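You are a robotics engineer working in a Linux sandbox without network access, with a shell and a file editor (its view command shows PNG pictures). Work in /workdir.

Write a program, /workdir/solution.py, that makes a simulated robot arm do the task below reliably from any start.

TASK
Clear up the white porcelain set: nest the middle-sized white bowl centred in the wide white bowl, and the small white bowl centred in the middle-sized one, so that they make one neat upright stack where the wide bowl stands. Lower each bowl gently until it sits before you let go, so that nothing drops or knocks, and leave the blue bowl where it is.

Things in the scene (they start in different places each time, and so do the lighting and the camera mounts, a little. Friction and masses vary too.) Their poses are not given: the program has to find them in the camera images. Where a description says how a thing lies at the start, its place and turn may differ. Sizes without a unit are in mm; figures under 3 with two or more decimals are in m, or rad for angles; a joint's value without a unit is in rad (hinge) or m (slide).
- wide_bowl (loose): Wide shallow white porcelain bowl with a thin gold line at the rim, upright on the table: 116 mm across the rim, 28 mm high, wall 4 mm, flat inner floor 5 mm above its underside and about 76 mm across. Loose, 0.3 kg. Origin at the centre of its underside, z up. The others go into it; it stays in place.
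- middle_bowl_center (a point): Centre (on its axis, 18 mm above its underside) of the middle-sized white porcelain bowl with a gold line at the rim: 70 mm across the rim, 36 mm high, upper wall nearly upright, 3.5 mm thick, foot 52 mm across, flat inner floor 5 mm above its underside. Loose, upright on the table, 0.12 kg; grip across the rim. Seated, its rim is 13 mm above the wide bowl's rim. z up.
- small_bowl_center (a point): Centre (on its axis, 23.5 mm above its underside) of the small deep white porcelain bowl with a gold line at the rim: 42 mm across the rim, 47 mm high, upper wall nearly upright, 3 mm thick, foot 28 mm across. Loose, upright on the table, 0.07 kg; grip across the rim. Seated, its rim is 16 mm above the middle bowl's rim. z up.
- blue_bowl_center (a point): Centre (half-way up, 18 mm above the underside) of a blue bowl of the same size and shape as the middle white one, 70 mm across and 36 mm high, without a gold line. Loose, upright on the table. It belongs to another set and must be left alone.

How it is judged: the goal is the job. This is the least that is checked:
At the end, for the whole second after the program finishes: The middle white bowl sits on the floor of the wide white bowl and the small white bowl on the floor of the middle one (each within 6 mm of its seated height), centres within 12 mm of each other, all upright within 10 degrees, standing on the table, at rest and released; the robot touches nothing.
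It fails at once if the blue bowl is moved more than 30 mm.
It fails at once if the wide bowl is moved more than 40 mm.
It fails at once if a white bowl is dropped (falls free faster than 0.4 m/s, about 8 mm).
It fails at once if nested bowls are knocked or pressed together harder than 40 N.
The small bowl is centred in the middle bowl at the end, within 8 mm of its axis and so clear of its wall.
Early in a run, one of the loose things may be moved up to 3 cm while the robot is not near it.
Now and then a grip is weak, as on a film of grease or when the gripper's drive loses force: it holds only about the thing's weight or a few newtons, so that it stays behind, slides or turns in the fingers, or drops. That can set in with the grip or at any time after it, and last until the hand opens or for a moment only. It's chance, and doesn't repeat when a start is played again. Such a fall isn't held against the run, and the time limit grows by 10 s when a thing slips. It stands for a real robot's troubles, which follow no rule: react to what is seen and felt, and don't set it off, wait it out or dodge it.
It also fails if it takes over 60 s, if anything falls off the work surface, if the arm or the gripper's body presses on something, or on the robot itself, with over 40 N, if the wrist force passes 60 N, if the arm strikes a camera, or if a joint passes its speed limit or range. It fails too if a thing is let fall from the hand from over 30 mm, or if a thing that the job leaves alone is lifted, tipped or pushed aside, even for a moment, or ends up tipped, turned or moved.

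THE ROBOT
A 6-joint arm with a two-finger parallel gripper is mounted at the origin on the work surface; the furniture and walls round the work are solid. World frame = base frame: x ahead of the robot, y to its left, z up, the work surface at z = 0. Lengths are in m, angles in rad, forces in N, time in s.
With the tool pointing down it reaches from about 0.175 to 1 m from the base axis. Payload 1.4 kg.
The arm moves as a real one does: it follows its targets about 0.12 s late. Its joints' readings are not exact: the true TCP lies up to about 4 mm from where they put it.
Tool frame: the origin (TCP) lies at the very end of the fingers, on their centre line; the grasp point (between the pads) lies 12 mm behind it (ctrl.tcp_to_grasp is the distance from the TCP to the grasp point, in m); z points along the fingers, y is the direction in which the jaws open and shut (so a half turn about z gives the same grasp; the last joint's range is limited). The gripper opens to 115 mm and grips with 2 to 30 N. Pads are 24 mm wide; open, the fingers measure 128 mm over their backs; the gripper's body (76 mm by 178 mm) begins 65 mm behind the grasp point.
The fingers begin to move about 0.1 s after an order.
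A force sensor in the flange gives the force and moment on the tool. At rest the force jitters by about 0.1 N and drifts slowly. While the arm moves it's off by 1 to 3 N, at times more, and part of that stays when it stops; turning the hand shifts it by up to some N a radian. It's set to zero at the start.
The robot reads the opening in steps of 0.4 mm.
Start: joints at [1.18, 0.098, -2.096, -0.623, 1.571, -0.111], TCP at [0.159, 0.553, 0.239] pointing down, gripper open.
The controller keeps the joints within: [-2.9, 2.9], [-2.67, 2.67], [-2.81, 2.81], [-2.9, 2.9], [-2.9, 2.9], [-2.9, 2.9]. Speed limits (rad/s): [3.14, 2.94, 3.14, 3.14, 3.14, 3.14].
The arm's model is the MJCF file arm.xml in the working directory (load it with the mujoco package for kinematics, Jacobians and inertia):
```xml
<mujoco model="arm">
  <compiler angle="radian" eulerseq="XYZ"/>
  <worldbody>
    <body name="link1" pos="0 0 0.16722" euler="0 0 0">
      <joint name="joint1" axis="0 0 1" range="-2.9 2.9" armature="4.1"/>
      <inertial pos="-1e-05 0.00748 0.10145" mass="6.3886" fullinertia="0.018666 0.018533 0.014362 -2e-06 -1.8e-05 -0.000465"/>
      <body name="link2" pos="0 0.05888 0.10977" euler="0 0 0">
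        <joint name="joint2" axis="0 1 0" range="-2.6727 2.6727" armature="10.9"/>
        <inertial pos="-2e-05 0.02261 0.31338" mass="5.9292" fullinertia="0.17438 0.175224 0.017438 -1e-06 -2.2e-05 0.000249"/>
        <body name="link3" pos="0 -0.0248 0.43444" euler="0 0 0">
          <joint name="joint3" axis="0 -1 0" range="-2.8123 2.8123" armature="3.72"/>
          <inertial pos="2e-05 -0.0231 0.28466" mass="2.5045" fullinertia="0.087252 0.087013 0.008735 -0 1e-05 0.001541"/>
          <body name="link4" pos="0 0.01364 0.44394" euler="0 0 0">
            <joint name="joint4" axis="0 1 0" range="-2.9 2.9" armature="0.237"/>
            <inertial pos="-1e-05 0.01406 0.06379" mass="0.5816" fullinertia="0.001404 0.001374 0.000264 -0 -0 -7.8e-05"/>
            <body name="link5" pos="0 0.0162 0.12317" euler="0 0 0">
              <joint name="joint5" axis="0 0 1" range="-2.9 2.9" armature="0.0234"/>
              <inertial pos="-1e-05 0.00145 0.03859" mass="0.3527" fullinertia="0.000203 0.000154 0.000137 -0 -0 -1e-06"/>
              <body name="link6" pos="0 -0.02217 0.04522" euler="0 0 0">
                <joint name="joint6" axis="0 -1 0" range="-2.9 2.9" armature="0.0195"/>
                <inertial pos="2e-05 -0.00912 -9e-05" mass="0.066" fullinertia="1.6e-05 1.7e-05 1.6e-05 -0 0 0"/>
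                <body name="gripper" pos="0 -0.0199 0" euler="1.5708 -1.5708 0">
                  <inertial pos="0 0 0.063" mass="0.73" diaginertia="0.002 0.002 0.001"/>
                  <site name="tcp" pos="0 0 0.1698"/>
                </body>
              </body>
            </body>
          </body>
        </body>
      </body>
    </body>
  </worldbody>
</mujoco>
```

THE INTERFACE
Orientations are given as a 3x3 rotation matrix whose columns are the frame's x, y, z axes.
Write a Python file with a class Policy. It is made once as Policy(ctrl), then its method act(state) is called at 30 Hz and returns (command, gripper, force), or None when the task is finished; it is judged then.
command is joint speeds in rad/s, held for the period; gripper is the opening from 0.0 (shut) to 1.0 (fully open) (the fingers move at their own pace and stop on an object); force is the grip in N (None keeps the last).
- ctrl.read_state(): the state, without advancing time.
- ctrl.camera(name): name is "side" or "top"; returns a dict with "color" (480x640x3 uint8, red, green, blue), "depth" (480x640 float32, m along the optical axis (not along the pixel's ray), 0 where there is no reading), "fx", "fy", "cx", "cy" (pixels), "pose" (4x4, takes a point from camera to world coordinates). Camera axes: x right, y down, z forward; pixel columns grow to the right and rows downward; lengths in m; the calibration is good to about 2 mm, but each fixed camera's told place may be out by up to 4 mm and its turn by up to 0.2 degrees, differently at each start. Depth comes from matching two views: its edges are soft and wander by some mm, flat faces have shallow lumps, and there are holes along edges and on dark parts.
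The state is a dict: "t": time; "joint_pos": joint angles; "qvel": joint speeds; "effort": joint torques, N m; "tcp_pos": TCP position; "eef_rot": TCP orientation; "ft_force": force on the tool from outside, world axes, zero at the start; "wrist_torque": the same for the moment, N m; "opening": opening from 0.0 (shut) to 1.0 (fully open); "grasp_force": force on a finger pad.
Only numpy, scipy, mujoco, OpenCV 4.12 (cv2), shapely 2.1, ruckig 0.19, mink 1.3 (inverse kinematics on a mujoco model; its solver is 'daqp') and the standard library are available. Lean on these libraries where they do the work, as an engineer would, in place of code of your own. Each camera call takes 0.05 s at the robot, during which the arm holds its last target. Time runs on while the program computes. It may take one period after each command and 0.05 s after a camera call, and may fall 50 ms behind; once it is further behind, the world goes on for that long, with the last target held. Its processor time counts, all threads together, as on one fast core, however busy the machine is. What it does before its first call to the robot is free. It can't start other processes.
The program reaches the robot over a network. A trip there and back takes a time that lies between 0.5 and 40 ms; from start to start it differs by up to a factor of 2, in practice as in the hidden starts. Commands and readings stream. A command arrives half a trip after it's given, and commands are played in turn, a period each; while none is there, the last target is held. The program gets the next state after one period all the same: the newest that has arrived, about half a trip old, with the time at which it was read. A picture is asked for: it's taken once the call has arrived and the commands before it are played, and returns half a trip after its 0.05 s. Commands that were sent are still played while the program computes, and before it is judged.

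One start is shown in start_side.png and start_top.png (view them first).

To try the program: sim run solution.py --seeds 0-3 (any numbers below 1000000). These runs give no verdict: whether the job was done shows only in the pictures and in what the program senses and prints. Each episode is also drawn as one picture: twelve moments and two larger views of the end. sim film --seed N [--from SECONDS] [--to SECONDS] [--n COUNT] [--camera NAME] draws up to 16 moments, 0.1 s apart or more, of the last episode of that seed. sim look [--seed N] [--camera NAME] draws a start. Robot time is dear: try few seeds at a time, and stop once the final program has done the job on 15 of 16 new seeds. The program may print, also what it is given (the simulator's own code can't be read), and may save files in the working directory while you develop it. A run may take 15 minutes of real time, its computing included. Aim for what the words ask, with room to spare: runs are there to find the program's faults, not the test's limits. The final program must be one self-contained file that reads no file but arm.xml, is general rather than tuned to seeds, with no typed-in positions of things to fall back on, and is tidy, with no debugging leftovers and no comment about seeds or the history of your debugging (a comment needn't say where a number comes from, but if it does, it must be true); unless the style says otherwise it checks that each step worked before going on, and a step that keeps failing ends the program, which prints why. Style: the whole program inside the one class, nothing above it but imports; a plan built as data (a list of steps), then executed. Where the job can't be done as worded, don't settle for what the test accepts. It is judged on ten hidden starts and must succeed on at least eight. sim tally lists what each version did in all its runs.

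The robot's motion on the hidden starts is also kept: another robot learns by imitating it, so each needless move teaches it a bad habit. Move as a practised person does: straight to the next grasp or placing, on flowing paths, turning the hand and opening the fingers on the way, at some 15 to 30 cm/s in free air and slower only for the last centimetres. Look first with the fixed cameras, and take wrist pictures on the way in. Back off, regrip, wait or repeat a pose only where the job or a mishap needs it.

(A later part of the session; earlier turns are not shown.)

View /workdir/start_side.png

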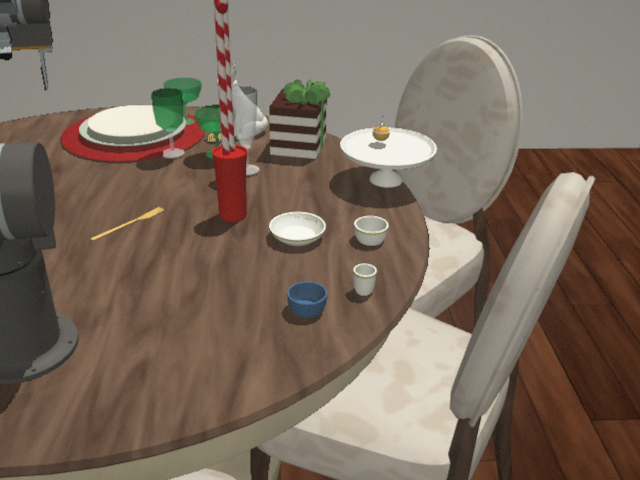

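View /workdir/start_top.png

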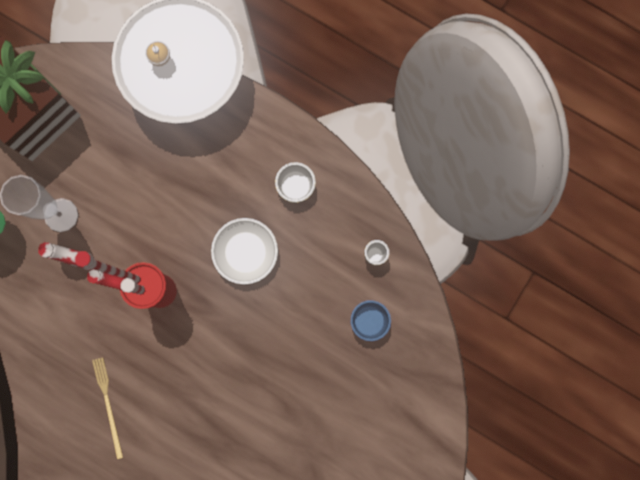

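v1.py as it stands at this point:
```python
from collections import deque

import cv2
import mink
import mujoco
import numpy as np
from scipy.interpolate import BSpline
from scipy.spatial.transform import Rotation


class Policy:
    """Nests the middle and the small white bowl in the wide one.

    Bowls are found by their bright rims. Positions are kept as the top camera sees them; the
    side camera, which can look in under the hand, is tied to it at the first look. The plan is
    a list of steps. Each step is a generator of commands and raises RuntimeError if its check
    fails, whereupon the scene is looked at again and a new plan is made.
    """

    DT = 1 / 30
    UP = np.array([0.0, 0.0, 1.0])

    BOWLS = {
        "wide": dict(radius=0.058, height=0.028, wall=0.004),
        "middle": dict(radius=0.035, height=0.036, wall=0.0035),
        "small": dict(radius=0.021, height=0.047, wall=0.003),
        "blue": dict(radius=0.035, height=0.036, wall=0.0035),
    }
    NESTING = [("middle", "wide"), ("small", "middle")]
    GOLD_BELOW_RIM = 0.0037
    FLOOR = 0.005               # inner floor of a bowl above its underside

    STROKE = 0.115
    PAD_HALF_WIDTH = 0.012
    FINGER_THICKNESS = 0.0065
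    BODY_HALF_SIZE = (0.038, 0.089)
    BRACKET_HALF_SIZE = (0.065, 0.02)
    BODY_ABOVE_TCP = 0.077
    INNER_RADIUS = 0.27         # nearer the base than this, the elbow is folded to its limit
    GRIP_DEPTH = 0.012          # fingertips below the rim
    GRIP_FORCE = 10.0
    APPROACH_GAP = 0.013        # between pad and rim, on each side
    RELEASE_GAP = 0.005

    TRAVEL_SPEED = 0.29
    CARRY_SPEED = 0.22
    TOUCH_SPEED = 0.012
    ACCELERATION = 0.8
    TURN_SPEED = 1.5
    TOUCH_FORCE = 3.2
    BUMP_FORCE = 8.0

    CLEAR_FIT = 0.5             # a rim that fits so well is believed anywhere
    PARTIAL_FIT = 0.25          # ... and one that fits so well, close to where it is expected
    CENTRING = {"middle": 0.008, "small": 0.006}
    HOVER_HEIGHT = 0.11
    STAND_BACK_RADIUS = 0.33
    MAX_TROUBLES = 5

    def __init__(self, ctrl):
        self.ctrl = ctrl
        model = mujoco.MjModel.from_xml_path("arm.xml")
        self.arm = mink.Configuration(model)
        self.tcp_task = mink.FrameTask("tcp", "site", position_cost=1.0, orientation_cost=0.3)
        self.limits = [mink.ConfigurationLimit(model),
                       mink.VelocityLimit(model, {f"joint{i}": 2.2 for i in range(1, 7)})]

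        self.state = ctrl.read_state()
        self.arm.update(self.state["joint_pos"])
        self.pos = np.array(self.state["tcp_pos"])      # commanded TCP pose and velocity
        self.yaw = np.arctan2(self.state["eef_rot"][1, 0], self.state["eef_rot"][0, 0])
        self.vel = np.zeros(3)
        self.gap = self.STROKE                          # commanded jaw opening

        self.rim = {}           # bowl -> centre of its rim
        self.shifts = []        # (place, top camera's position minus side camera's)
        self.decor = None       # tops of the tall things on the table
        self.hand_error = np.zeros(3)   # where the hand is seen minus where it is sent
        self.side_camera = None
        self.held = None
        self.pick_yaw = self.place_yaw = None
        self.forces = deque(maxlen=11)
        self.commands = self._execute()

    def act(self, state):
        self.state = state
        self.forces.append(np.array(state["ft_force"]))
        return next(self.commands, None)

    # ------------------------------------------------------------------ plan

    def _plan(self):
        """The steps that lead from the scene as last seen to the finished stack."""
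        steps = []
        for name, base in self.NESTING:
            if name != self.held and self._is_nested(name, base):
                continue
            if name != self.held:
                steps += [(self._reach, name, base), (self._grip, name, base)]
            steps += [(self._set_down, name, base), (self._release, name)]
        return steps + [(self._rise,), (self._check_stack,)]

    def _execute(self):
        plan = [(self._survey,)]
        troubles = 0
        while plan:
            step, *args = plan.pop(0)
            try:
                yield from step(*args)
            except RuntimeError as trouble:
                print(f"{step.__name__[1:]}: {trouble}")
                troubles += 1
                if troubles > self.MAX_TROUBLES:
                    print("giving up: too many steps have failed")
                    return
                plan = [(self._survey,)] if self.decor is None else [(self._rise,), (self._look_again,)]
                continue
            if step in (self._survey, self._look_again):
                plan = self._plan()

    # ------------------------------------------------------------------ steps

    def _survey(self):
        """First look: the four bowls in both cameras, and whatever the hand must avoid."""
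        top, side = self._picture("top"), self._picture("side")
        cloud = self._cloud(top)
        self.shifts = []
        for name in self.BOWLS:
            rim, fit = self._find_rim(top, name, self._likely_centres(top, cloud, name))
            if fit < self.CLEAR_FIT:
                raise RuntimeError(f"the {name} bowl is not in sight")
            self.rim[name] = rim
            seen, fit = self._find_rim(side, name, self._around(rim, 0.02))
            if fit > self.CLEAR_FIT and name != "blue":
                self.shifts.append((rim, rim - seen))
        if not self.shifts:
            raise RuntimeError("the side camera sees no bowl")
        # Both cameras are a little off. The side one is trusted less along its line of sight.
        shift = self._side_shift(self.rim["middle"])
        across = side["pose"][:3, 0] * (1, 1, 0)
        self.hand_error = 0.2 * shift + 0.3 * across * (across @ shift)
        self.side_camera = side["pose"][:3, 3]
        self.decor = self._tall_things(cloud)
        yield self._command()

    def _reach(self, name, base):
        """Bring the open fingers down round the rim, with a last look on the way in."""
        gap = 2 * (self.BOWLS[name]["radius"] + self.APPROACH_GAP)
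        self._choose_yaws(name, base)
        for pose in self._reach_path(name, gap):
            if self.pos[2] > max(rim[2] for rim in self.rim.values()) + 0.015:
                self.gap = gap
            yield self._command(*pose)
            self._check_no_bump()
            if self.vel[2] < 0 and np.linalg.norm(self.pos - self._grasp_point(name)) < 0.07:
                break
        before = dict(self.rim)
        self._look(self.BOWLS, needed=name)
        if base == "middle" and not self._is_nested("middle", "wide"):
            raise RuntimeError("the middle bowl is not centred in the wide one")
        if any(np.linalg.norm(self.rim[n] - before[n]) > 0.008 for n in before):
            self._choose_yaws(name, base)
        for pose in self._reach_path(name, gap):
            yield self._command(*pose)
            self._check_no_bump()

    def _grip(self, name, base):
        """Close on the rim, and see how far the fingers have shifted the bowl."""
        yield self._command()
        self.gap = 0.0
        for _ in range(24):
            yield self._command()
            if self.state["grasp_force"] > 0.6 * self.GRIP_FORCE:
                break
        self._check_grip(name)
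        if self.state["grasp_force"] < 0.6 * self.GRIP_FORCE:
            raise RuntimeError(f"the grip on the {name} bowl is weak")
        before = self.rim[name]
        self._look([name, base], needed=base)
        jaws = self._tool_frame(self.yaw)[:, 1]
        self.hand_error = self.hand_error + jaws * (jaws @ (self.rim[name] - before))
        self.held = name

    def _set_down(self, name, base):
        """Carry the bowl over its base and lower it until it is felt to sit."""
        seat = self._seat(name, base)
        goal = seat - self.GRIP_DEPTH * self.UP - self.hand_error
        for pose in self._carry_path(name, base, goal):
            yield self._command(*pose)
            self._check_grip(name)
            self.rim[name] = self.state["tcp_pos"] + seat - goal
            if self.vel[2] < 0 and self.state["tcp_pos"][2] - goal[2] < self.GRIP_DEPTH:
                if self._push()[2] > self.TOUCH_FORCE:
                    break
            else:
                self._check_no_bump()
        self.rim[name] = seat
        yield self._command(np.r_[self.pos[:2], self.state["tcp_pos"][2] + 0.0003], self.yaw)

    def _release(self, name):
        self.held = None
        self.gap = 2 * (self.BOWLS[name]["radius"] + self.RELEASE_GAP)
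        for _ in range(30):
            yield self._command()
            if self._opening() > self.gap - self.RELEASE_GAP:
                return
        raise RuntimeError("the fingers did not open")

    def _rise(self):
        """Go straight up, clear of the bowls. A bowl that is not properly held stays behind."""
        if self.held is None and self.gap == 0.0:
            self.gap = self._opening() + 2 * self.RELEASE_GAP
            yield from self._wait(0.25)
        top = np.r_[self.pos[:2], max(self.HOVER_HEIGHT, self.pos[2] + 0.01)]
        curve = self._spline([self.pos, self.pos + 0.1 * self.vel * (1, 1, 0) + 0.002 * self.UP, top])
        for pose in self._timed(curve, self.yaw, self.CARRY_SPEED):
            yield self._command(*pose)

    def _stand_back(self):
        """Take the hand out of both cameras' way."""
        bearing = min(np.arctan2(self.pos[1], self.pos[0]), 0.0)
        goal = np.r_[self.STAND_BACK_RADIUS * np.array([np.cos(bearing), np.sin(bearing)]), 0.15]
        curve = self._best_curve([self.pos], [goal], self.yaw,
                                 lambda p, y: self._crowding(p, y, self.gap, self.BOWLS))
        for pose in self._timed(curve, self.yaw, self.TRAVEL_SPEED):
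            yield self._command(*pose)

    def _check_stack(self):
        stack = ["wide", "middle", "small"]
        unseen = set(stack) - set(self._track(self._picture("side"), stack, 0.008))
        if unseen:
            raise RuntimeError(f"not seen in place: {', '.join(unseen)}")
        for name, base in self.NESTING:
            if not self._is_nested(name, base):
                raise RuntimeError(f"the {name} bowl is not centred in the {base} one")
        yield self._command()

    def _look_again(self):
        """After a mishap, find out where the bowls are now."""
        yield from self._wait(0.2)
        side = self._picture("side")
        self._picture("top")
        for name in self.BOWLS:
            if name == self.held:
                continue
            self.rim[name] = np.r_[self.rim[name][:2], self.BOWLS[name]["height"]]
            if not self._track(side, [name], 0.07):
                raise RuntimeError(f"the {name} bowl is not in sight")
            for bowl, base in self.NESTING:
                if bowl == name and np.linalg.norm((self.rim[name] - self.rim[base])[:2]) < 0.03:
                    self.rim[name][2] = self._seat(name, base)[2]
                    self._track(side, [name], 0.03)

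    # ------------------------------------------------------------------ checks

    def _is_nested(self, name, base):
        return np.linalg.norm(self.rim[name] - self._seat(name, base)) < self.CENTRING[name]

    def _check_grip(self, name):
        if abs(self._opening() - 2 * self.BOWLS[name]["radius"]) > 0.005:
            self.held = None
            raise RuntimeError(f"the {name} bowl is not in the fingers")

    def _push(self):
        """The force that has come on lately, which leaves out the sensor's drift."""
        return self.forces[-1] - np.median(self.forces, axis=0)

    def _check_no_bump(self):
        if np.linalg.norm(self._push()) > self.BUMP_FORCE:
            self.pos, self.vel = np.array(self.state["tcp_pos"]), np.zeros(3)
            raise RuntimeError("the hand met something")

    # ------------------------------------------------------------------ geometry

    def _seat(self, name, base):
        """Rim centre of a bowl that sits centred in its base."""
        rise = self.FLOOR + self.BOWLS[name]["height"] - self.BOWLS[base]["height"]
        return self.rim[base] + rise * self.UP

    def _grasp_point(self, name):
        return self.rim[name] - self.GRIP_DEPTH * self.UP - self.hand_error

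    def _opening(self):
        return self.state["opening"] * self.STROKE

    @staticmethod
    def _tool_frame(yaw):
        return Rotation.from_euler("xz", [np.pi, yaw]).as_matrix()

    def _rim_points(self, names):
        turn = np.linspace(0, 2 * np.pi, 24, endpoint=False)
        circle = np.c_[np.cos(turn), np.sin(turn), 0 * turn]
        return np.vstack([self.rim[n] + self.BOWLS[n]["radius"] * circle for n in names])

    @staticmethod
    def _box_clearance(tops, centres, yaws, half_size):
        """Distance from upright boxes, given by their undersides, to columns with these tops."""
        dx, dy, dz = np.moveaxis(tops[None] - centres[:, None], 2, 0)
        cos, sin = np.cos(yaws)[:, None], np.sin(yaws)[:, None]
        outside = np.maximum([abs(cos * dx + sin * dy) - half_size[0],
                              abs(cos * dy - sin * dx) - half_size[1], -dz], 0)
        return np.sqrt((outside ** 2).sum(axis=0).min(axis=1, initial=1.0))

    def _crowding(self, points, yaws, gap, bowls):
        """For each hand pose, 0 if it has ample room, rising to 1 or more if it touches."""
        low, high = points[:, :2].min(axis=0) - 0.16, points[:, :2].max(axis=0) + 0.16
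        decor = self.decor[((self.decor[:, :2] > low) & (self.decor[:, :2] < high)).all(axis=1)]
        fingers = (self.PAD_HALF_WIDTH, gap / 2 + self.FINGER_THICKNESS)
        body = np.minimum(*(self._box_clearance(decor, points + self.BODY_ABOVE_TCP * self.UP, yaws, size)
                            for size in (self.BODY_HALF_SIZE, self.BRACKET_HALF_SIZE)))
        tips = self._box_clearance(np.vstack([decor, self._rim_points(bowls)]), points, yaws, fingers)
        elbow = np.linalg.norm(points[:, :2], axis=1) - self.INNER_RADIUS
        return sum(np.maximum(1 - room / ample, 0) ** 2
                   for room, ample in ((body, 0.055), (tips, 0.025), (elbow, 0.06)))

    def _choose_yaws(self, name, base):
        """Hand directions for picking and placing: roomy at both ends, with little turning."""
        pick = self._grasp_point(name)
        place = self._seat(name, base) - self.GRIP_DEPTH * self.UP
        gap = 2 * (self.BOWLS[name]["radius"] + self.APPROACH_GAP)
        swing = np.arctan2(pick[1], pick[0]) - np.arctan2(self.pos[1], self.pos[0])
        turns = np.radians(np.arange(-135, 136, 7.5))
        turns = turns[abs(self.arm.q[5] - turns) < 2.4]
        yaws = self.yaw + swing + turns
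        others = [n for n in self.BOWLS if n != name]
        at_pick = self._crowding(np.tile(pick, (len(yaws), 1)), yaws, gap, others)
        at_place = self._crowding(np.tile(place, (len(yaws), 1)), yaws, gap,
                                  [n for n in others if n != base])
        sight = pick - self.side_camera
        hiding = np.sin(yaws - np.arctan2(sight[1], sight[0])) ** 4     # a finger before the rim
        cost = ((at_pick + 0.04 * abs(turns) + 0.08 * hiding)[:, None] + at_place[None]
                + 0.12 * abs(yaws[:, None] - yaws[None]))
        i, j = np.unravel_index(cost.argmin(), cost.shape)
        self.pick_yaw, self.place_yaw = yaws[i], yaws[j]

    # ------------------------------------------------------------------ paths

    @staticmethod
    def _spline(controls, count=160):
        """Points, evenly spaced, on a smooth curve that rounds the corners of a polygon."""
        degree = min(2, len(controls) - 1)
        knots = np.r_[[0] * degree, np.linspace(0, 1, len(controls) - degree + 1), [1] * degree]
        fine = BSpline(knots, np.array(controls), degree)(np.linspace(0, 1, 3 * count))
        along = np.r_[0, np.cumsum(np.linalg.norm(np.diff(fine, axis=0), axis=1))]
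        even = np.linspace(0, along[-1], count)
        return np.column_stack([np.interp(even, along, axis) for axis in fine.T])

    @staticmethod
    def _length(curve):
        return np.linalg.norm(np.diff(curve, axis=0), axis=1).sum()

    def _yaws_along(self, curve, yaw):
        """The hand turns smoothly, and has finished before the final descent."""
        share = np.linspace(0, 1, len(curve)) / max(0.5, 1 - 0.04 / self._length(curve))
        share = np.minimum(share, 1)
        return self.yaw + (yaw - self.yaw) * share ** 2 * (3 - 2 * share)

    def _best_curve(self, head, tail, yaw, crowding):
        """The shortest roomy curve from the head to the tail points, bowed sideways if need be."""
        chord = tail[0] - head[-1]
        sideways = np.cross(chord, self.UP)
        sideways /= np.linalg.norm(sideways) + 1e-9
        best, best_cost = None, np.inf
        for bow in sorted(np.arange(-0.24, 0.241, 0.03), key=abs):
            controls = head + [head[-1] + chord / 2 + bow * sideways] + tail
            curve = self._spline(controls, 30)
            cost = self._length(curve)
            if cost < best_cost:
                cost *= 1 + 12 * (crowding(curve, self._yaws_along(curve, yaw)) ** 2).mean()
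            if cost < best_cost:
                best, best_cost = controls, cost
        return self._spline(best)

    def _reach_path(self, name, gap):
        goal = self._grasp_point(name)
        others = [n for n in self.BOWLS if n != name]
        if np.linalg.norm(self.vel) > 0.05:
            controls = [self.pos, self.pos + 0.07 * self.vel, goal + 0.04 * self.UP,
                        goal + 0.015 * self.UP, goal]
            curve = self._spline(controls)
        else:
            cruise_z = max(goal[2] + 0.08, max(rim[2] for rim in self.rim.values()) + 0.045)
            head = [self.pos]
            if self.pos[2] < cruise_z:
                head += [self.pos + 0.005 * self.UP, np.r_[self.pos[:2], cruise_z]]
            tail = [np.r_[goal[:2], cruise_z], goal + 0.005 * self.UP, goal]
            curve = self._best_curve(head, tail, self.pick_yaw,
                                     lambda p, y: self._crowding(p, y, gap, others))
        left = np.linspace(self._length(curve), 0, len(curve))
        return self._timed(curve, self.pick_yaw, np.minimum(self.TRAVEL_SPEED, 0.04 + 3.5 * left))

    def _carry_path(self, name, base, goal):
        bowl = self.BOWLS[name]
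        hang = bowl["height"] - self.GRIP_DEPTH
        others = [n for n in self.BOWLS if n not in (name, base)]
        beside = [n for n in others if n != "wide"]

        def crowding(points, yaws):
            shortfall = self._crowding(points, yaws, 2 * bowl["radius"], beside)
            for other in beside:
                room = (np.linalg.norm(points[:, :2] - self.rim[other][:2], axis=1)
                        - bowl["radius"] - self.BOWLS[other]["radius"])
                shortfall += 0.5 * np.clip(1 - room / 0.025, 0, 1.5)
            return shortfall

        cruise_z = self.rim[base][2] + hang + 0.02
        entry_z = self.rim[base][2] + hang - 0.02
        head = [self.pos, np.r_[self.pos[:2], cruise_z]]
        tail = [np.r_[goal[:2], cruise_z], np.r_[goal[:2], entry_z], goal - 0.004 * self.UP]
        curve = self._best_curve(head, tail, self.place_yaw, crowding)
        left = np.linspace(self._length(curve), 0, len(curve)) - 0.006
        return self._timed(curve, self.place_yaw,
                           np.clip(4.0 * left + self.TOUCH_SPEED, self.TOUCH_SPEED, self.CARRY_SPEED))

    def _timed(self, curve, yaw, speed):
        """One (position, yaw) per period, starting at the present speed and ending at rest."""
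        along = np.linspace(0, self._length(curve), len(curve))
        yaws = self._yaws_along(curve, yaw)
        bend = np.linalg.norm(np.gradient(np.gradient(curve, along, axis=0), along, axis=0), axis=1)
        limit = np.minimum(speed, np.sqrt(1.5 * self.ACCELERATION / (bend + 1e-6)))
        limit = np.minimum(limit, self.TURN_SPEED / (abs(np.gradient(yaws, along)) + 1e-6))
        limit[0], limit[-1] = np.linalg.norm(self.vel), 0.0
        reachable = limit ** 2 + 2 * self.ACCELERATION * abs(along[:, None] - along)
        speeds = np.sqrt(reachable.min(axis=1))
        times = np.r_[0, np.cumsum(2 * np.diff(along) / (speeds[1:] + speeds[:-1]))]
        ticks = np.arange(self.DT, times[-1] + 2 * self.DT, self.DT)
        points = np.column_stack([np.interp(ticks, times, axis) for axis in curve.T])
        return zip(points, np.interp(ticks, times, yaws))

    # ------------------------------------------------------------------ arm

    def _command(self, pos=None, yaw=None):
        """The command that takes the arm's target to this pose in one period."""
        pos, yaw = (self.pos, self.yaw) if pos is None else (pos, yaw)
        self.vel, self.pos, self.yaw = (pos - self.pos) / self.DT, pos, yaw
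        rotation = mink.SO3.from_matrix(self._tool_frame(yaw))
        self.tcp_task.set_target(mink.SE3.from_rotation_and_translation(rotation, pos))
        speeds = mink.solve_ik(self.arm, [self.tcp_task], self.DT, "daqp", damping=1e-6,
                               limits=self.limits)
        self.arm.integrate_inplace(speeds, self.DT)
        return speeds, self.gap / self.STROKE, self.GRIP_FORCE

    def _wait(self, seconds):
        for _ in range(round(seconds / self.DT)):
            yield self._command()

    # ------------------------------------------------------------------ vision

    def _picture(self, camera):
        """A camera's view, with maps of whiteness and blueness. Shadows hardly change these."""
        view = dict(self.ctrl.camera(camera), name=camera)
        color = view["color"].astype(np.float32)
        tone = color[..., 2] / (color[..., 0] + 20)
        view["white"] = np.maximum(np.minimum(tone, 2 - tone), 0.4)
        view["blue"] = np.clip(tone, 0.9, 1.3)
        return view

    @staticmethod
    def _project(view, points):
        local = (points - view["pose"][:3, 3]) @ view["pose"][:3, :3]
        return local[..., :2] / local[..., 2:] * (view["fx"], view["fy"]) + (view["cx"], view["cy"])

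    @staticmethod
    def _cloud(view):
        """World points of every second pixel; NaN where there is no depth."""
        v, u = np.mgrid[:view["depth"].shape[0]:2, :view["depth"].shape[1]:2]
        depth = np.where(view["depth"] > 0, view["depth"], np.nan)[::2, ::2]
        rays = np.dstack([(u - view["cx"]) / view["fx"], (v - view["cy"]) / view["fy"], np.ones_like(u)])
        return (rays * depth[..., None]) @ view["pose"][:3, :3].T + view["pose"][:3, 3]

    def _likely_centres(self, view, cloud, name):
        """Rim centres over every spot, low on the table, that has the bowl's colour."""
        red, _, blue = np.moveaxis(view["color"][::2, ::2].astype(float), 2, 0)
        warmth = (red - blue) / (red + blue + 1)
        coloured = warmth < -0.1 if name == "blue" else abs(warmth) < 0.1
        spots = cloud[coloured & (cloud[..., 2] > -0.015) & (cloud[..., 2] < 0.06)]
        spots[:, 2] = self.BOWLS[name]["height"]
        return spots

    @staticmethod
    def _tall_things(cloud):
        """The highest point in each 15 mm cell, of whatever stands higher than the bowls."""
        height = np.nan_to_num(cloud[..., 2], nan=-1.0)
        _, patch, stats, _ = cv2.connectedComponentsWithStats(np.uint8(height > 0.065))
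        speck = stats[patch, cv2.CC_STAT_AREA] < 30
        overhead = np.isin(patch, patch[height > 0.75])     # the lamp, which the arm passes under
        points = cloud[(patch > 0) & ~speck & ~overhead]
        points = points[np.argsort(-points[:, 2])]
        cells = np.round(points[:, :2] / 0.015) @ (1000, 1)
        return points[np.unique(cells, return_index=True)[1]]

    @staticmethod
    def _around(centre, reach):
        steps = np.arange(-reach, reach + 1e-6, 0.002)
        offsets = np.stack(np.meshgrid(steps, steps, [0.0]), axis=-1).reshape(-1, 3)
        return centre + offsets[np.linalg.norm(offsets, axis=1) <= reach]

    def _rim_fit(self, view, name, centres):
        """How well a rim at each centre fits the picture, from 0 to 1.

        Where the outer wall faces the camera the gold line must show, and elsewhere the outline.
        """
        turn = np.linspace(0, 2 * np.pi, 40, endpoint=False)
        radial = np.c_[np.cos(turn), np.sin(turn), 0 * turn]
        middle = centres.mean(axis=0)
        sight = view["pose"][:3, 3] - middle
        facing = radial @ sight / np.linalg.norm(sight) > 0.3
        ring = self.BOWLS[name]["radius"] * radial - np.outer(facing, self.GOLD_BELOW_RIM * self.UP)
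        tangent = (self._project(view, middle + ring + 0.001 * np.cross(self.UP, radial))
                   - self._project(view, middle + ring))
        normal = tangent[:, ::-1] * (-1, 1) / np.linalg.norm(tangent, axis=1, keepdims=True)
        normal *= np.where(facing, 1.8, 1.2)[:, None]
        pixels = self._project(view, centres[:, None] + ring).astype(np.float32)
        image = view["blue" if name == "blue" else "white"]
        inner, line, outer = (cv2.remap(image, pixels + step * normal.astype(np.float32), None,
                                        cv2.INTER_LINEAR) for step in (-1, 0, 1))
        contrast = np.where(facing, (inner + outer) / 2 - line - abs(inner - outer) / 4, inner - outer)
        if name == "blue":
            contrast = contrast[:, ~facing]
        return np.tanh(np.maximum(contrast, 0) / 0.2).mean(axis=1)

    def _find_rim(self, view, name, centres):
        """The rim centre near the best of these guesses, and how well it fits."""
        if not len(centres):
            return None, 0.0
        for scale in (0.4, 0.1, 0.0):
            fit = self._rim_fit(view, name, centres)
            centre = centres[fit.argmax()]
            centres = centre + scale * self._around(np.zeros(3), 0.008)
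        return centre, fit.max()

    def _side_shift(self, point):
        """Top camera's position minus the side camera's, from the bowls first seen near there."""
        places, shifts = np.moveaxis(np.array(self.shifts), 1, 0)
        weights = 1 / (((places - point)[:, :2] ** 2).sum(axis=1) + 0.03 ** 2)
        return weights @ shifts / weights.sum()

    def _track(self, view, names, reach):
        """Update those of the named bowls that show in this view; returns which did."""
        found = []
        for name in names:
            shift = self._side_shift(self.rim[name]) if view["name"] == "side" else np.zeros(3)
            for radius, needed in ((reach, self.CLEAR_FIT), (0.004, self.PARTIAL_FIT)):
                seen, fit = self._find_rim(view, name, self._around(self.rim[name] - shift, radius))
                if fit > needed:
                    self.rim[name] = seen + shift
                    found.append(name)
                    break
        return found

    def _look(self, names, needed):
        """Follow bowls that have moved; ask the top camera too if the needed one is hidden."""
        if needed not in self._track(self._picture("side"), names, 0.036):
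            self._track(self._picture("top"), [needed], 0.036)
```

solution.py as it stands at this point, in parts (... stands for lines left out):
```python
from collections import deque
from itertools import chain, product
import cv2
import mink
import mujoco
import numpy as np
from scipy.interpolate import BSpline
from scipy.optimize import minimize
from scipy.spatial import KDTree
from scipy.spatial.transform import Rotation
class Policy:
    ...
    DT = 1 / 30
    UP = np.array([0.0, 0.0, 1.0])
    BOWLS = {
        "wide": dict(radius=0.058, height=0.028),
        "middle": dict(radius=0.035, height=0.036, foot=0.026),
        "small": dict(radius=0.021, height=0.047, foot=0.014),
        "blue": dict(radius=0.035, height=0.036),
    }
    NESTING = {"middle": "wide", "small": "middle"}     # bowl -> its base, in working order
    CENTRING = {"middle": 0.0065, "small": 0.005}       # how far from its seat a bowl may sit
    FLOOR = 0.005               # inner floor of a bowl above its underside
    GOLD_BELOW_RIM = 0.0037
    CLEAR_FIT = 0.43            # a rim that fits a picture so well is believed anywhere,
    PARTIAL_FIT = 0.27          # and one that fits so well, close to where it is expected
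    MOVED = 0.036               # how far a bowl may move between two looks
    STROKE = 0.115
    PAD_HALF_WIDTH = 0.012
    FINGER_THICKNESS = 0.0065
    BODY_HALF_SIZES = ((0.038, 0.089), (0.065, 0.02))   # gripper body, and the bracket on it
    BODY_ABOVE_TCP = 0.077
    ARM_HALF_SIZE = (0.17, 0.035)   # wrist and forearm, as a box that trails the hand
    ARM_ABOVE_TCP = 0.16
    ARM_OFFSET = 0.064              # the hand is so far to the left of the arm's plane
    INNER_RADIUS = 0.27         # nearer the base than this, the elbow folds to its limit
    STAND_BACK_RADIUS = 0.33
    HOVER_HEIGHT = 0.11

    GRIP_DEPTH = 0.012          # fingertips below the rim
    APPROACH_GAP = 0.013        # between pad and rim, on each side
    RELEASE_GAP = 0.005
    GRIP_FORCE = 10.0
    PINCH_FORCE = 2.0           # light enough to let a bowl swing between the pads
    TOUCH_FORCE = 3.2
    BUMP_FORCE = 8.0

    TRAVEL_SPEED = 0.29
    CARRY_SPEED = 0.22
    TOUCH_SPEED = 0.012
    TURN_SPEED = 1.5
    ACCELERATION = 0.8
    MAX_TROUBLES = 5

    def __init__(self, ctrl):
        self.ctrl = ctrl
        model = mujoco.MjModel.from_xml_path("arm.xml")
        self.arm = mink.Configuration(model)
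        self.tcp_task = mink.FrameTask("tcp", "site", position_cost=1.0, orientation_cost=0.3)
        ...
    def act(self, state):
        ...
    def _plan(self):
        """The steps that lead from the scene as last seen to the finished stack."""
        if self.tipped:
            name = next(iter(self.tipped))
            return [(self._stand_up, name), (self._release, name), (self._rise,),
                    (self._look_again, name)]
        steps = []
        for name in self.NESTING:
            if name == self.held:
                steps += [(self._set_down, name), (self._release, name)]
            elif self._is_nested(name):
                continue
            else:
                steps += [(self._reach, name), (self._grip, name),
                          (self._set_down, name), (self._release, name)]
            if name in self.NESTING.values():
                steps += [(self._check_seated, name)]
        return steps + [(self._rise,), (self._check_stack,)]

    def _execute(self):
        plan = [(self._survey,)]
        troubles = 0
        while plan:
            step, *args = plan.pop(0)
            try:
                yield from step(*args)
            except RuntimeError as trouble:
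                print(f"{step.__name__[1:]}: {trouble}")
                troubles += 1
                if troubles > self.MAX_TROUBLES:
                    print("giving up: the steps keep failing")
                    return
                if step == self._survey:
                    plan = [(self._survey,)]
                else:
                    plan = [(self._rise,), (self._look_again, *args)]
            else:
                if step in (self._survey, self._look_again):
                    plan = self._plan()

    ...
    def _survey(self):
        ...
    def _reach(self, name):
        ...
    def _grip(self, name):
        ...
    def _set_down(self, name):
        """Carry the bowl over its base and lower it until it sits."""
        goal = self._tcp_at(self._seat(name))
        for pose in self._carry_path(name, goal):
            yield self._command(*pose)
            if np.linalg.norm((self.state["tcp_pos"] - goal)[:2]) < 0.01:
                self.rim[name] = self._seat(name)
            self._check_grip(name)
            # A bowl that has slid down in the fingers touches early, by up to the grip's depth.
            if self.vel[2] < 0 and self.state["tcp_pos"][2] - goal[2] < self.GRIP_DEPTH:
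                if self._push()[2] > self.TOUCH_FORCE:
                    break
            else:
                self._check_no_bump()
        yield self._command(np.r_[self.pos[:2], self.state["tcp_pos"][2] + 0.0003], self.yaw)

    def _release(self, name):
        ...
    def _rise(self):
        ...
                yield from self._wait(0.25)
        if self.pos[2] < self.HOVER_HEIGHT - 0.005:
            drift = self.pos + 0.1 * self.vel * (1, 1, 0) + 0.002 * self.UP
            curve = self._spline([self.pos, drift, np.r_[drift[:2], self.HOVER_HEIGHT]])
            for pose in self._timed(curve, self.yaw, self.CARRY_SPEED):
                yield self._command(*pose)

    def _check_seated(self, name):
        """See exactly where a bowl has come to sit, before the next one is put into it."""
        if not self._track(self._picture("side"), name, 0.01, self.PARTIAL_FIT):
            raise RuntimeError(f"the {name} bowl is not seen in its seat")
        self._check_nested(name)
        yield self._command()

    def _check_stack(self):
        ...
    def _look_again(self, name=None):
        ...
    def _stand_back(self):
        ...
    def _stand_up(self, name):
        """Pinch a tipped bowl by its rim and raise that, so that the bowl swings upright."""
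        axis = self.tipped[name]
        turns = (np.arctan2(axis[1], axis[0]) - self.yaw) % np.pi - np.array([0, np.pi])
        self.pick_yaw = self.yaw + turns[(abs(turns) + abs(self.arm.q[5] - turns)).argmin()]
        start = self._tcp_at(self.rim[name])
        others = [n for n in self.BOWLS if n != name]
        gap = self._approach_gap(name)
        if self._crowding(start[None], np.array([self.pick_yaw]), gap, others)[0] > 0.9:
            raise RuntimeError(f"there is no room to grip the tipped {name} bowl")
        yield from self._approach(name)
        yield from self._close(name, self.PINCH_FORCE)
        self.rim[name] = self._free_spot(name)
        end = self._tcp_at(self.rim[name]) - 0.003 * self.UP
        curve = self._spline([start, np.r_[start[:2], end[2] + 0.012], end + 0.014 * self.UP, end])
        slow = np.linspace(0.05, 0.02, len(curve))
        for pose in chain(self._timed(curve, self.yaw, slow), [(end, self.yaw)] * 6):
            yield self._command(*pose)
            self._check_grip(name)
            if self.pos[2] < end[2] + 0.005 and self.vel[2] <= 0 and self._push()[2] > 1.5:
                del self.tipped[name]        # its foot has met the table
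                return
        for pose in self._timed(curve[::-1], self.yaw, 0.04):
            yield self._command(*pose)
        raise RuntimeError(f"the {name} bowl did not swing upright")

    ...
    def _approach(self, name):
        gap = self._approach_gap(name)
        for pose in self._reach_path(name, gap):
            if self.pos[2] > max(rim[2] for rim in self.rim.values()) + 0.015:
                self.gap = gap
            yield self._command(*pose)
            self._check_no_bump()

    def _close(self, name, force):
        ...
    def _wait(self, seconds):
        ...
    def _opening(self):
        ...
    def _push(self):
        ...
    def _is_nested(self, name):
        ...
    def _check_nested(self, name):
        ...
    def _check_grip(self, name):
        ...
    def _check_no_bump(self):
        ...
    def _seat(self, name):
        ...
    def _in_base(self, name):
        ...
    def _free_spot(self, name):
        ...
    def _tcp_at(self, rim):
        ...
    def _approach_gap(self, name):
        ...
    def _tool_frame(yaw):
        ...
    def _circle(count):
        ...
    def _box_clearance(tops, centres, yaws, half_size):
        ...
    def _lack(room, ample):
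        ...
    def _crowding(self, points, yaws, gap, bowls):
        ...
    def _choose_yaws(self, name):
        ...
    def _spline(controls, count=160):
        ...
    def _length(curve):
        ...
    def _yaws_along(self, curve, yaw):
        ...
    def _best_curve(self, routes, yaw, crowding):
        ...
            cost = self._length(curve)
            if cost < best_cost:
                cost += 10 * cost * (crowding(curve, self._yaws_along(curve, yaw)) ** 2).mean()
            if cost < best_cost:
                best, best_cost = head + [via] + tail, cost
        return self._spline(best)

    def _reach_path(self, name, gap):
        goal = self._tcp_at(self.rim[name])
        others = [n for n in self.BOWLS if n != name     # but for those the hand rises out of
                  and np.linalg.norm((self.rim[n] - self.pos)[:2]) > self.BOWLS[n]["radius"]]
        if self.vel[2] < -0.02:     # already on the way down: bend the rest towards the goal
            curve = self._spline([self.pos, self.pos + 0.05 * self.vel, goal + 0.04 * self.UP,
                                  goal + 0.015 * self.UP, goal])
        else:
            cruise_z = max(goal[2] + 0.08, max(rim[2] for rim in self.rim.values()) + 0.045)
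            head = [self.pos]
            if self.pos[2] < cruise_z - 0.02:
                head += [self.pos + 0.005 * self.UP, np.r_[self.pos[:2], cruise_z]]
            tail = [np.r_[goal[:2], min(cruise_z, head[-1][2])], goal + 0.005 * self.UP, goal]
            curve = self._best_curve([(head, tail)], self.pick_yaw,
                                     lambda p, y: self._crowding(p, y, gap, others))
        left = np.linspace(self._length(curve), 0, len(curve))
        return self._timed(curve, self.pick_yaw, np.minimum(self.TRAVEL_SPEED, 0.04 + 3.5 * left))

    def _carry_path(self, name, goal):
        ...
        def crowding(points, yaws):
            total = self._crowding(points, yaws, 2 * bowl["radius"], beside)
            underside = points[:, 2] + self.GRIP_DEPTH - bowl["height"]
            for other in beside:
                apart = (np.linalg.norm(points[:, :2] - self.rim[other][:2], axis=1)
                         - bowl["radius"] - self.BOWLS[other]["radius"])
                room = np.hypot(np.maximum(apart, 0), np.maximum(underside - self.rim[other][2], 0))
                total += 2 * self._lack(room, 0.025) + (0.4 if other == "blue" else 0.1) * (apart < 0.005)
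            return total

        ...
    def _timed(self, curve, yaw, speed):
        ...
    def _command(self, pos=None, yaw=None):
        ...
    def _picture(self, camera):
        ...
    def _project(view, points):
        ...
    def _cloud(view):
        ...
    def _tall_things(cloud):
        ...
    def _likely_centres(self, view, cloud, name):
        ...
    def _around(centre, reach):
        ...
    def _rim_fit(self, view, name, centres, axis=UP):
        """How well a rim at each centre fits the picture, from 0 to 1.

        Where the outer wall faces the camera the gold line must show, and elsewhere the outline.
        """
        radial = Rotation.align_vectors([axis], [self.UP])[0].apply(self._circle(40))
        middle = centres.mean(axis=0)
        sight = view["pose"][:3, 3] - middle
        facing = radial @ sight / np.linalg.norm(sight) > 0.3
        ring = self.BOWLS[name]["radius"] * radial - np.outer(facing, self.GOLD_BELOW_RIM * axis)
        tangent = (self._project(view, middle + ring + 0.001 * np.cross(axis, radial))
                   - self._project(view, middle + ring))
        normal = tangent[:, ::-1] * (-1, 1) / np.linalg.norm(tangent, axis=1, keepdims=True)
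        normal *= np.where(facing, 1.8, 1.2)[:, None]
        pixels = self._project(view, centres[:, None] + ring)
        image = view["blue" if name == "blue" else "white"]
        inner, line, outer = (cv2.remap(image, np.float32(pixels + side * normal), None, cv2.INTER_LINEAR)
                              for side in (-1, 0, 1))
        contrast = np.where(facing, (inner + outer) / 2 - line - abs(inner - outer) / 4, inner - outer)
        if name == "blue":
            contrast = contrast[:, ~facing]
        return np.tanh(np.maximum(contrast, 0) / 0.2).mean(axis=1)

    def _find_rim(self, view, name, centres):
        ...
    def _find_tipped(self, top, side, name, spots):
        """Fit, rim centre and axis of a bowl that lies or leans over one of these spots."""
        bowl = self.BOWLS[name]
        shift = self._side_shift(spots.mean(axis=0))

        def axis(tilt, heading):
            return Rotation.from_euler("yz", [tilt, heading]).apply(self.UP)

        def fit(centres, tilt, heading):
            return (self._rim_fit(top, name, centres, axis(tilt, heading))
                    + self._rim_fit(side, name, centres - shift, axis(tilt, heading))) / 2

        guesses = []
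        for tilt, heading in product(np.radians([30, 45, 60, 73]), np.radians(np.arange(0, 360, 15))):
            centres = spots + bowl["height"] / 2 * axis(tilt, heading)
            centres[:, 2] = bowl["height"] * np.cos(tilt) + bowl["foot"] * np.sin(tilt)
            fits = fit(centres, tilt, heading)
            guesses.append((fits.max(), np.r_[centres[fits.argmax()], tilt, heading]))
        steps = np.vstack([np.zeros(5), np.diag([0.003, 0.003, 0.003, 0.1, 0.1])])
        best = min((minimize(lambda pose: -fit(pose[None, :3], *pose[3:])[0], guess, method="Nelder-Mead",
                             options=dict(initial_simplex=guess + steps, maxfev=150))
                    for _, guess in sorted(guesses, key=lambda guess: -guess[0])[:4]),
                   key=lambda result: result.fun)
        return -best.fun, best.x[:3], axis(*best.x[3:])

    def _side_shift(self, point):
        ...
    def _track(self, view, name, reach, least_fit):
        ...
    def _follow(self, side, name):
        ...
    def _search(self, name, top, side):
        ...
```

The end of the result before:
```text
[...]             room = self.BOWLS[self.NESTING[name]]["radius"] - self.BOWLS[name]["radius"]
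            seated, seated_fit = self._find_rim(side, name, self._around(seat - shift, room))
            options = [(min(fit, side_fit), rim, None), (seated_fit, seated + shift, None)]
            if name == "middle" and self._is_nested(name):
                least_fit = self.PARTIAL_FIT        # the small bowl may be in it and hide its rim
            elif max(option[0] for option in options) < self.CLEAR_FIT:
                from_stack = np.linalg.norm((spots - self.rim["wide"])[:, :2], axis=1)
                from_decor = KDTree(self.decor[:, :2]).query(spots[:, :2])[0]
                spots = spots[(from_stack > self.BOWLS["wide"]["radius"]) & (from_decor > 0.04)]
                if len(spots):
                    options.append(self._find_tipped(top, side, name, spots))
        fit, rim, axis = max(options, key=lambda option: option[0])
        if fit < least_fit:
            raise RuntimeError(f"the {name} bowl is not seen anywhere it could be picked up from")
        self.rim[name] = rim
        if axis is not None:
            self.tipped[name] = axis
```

```bash
cd /workdir; python - <<'E'
s=open('solution.py').read()
def rep(a,b):
    global s
    assert s.count(a)==1,a
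    s=s.replace(a,b)
rep("plan = [(self._rise,), (self._look_again, *args)]","plan = [(self._rise, *args), (self._look_again, *args)]")
rep("(self._release, name), (self._rise,),\n","(self._release, name), (self._rise, name),\n")
a=s.index('    def _rise');b=s.index('    def _check_seated')
s=s[:a]+'''    def _rise(self, retry=None):
        """Go straight up, clear of the bowls, opening the fingers for the bowl to be tried again."""
        if self.held is None and self.gap == 0.0 and self.state["grasp_force"] > 0.1:
            self.gap = min(self._opening() + 2 * self.RELEASE_GAP, self.STROKE)     # a poor grip
            yield from self._wait(0.25)
        if self.pos[2] < self.HOVER_HEIGHT - 0.005:
            drift = self.pos + 0.1 * self.vel * (1, 1, 0) + 0.002 * self.UP
            curve = self._spline([self.pos, drift, np.r_[drift[:2], self.HOVER_HEIGHT]])
            for pose in self._timed(curve, self.yaw, self.CARRY_SPEED):
                yield self._command(*pose)
                if retry and self.held is None:
                    self._open_if_clear(retry)

'''+s[b:]
rep('''        gap = self._approach_gap(name)
        for pose in self._reach_path(name, gap):
            if self.pos[2] > max(rim[2] for rim in self.rim.values()) + 0.015:
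                self.gap = gap
            yield self._command(*pose)
            self._check_no_bump()
''','''        for pose in self._reach_path(name):
            self._open_if_clear(name)
            yield self._command(*pose)
            self._check_no_bump()

    def _open_if_clear(self, name):
        if self.pos[2] > max(rim[2] for rim in self.rim.values()) + 0.015:
            self.gap = self._approach_gap(name)
''')
rep('''    def _reach_path(self, name, gap):
        goal = self._tcp_at(self.rim[name])
''','''    def _reach_path(self, name):
        goal, gap = self._tcp_at(self.rim[name]), self._approach_gap(name)
''')
rep('''        """Carry the bowl over its base and lower it until it sits."""
        goal = self._tcp_at(self._seat(name))
        for pose in self._carry_path(name, goal):''','''        """Carry the bowl over its base and lower it until it is felt to sit.

        A weak grip passes on too little force to feel, but then the bowl has been lowered past
        its seat by the end of the path, and sits all the same.
        """
        goal = self._tcp_at(self._seat(name))
        for pose in chain(self._carry_path(name, goal), self.CATCH_UP):''')
rep("[(end, self.yaw)] * 6","self.CATCH_UP")
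rep("    MAX_TROUBLES","    CATCH_UP = [(None, None)] * 6       # periods of holding still, for the lagging arm to arrive\n    MAX_TROUBLES")
rep('''                total += 2 * self._lack(room, 0.025) + (0.4 if other == "blue" else 0.1) * (apart < 0.005)
''','''                total += 2 * self._lack(room, 0.025)
                total += (0.4 if other == "blue" else 0.1) * (apart < 0.005)
''')
rep('''        inner, line, outer = (cv2.remap(image, np.float32(pixels + side * normal), None, cv2.INTER_LINEAR)
                              for side in (-1, 0, 1))''','''        inner, line, outer = (cv2.remap(image, np.float32(at), None, cv2.INTER_LINEAR)
                              for at in (pixels - normal, pixels, pixels + normal))''')
rep('''        best = min((minimize(lambda pose: -fit(pose[None, :3], *pose[3:])[0], guess, method="Nelder-Mead",
                             options=dict(initial_simplex=guess + steps, maxfev=150))
                    for _, guess in sorted(guesses, key=lambda guess: -guess[0])[:4]),
                   key=lambda result: result.fun)
''','''        results = [minimize(lambda pose: -fit(pose[None, :3], *pose[3:])[0], guess, method="Nelder-Mead",
                            options=dict(initial_simplex=guess + steps, maxfev=150))
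                   for _, guess in sorted(guesses, key=lambda guess: -guess[0])[:4]]
        best = min(results, key=lambda result: result.fun)
''')
rep("del self.tipped[name]        #","del self.tipped[name]       #")
rep("INNER_RADIUS = 0.27         #","INNER_RADIUS = 0.27             #")
open('solution.py','w').write(s)
E
sim run solution.py --seeds 100-107
```

```text
seed 100: ran (16.53 s, 0.08 s of it while the program computed)
  peaks (forces smoothed over 0.04 s; joint_speed as a share of its limit): {'wrist_N': 6.79, 'joint_speed': 0.29}
  printed:
    set_down: the middle bowl is not in the fingers
    the middle bowl sits 1.9 mm from the centre of the wide one
    the small bowl sits 1.4 mm from the centre of the middle one
seed 101: ran (14.03 s, 0.1 s of it while the program computed)
  peaks (forces smoothed over 0.04 s; joint_speed as a share of its limit): {'wrist_N': 5.0, 'joint_speed': 0.25}
  printed:
    the middle bowl sits 0.6 mm from the centre of the wide one
    the small bowl sits 0.3 mm from the centre of the middle one
seed 102: ran (14.05 s, 0.09 s of it while the program computed)
  peaks (forces smoothed over 0.04 s; joint_speed as a share of its limit): {'wrist_N': 8.81, 'joint_speed': 0.26}
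  printed:
    the middle bowl sits 0.4 mm from the centre of the wide one
    the small bowl sits 1.3 mm from the centre of the middle one
seed 103: ran (14.15 s, 0.07 s of it while the program computed)
  peaks (forces smoothed over 0.04 s; joint_speed as a share of its limit): {'wrist_N': 6.34, 'joint_speed': 0.36}
  printed:
    the middle bowl sits 1.6 mm from the centre of the wide one
    the small bowl sits 1.3 mm from the centre of the middle one
seed 104: ran (20.05 s)
  peaks (forces smoothed over 0.04 s; joint_speed as a share of its limit): {'wrist_N': 4.84, 'joint_speed': 0.29}
  printed:
    the middle bowl sits 4.7 mm from the centre of the wide one
    check_stack: the small bowl is not centred in the middle one
    the middle bowl sits 2.0 mm from the centre of the wide one
    the small bowl sits 1.6 mm from the centre of the middle one
seed 105: ran (14.14 s)
  peaks (forces smoothed over 0.04 s; joint_speed as a share of its limit): {'wrist_N': 5.58, 'joint_speed': 0.24}
  printed:
    the middle bowl sits 1.6 mm from the centre of the wide one
    the small bowl sits 0.7 mm from the centre of the middle one
seed 106: ran (13.92 s, 0.1 s of it while the program computed)
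  peaks (forces smoothed over 0.04 s; joint_speed as a share of its limit): {'wrist_N': 3.93, 'joint_speed': 0.26}
  printed:
    the middle bowl sits 2.2 mm from the centre of the wide one
    the small bowl sits 2.0 mm from the centre of the middle one
seed 107: ran (13.97 s, 0.09 s of it while the program computed)
  peaks (forces smoothed over 0.04 s; joint_speed as a share of its limit): {'wrist_N': 4.27, 'joint_speed': 0.26}
  printed:
    the middle bowl sits 1.0 mm from the centre of the wide one
    the small bowl sits 2.7 mm from the centre of the middle one
seed 100 drawn, picture: /workdir/pics/film_39_100.png
seed 101 drawn, picture: /workdir/pics/film_39_101.png
seed 102 drawn, picture: /workdir/pics/film_39_102.png
seed 103 drawn, picture: /workdir/pics/film_39_103.png
seed 104 drawn, picture: /workdir/pics/film_39_104.png
seed 105 drawn, picture: /workdir/pics/film_39_105.png
seed 106 drawn, picture: /workdir/pics/film_39_106.png
seed 107 drawn, picture: /workdir/pics/film_39_107.png
8 run
```

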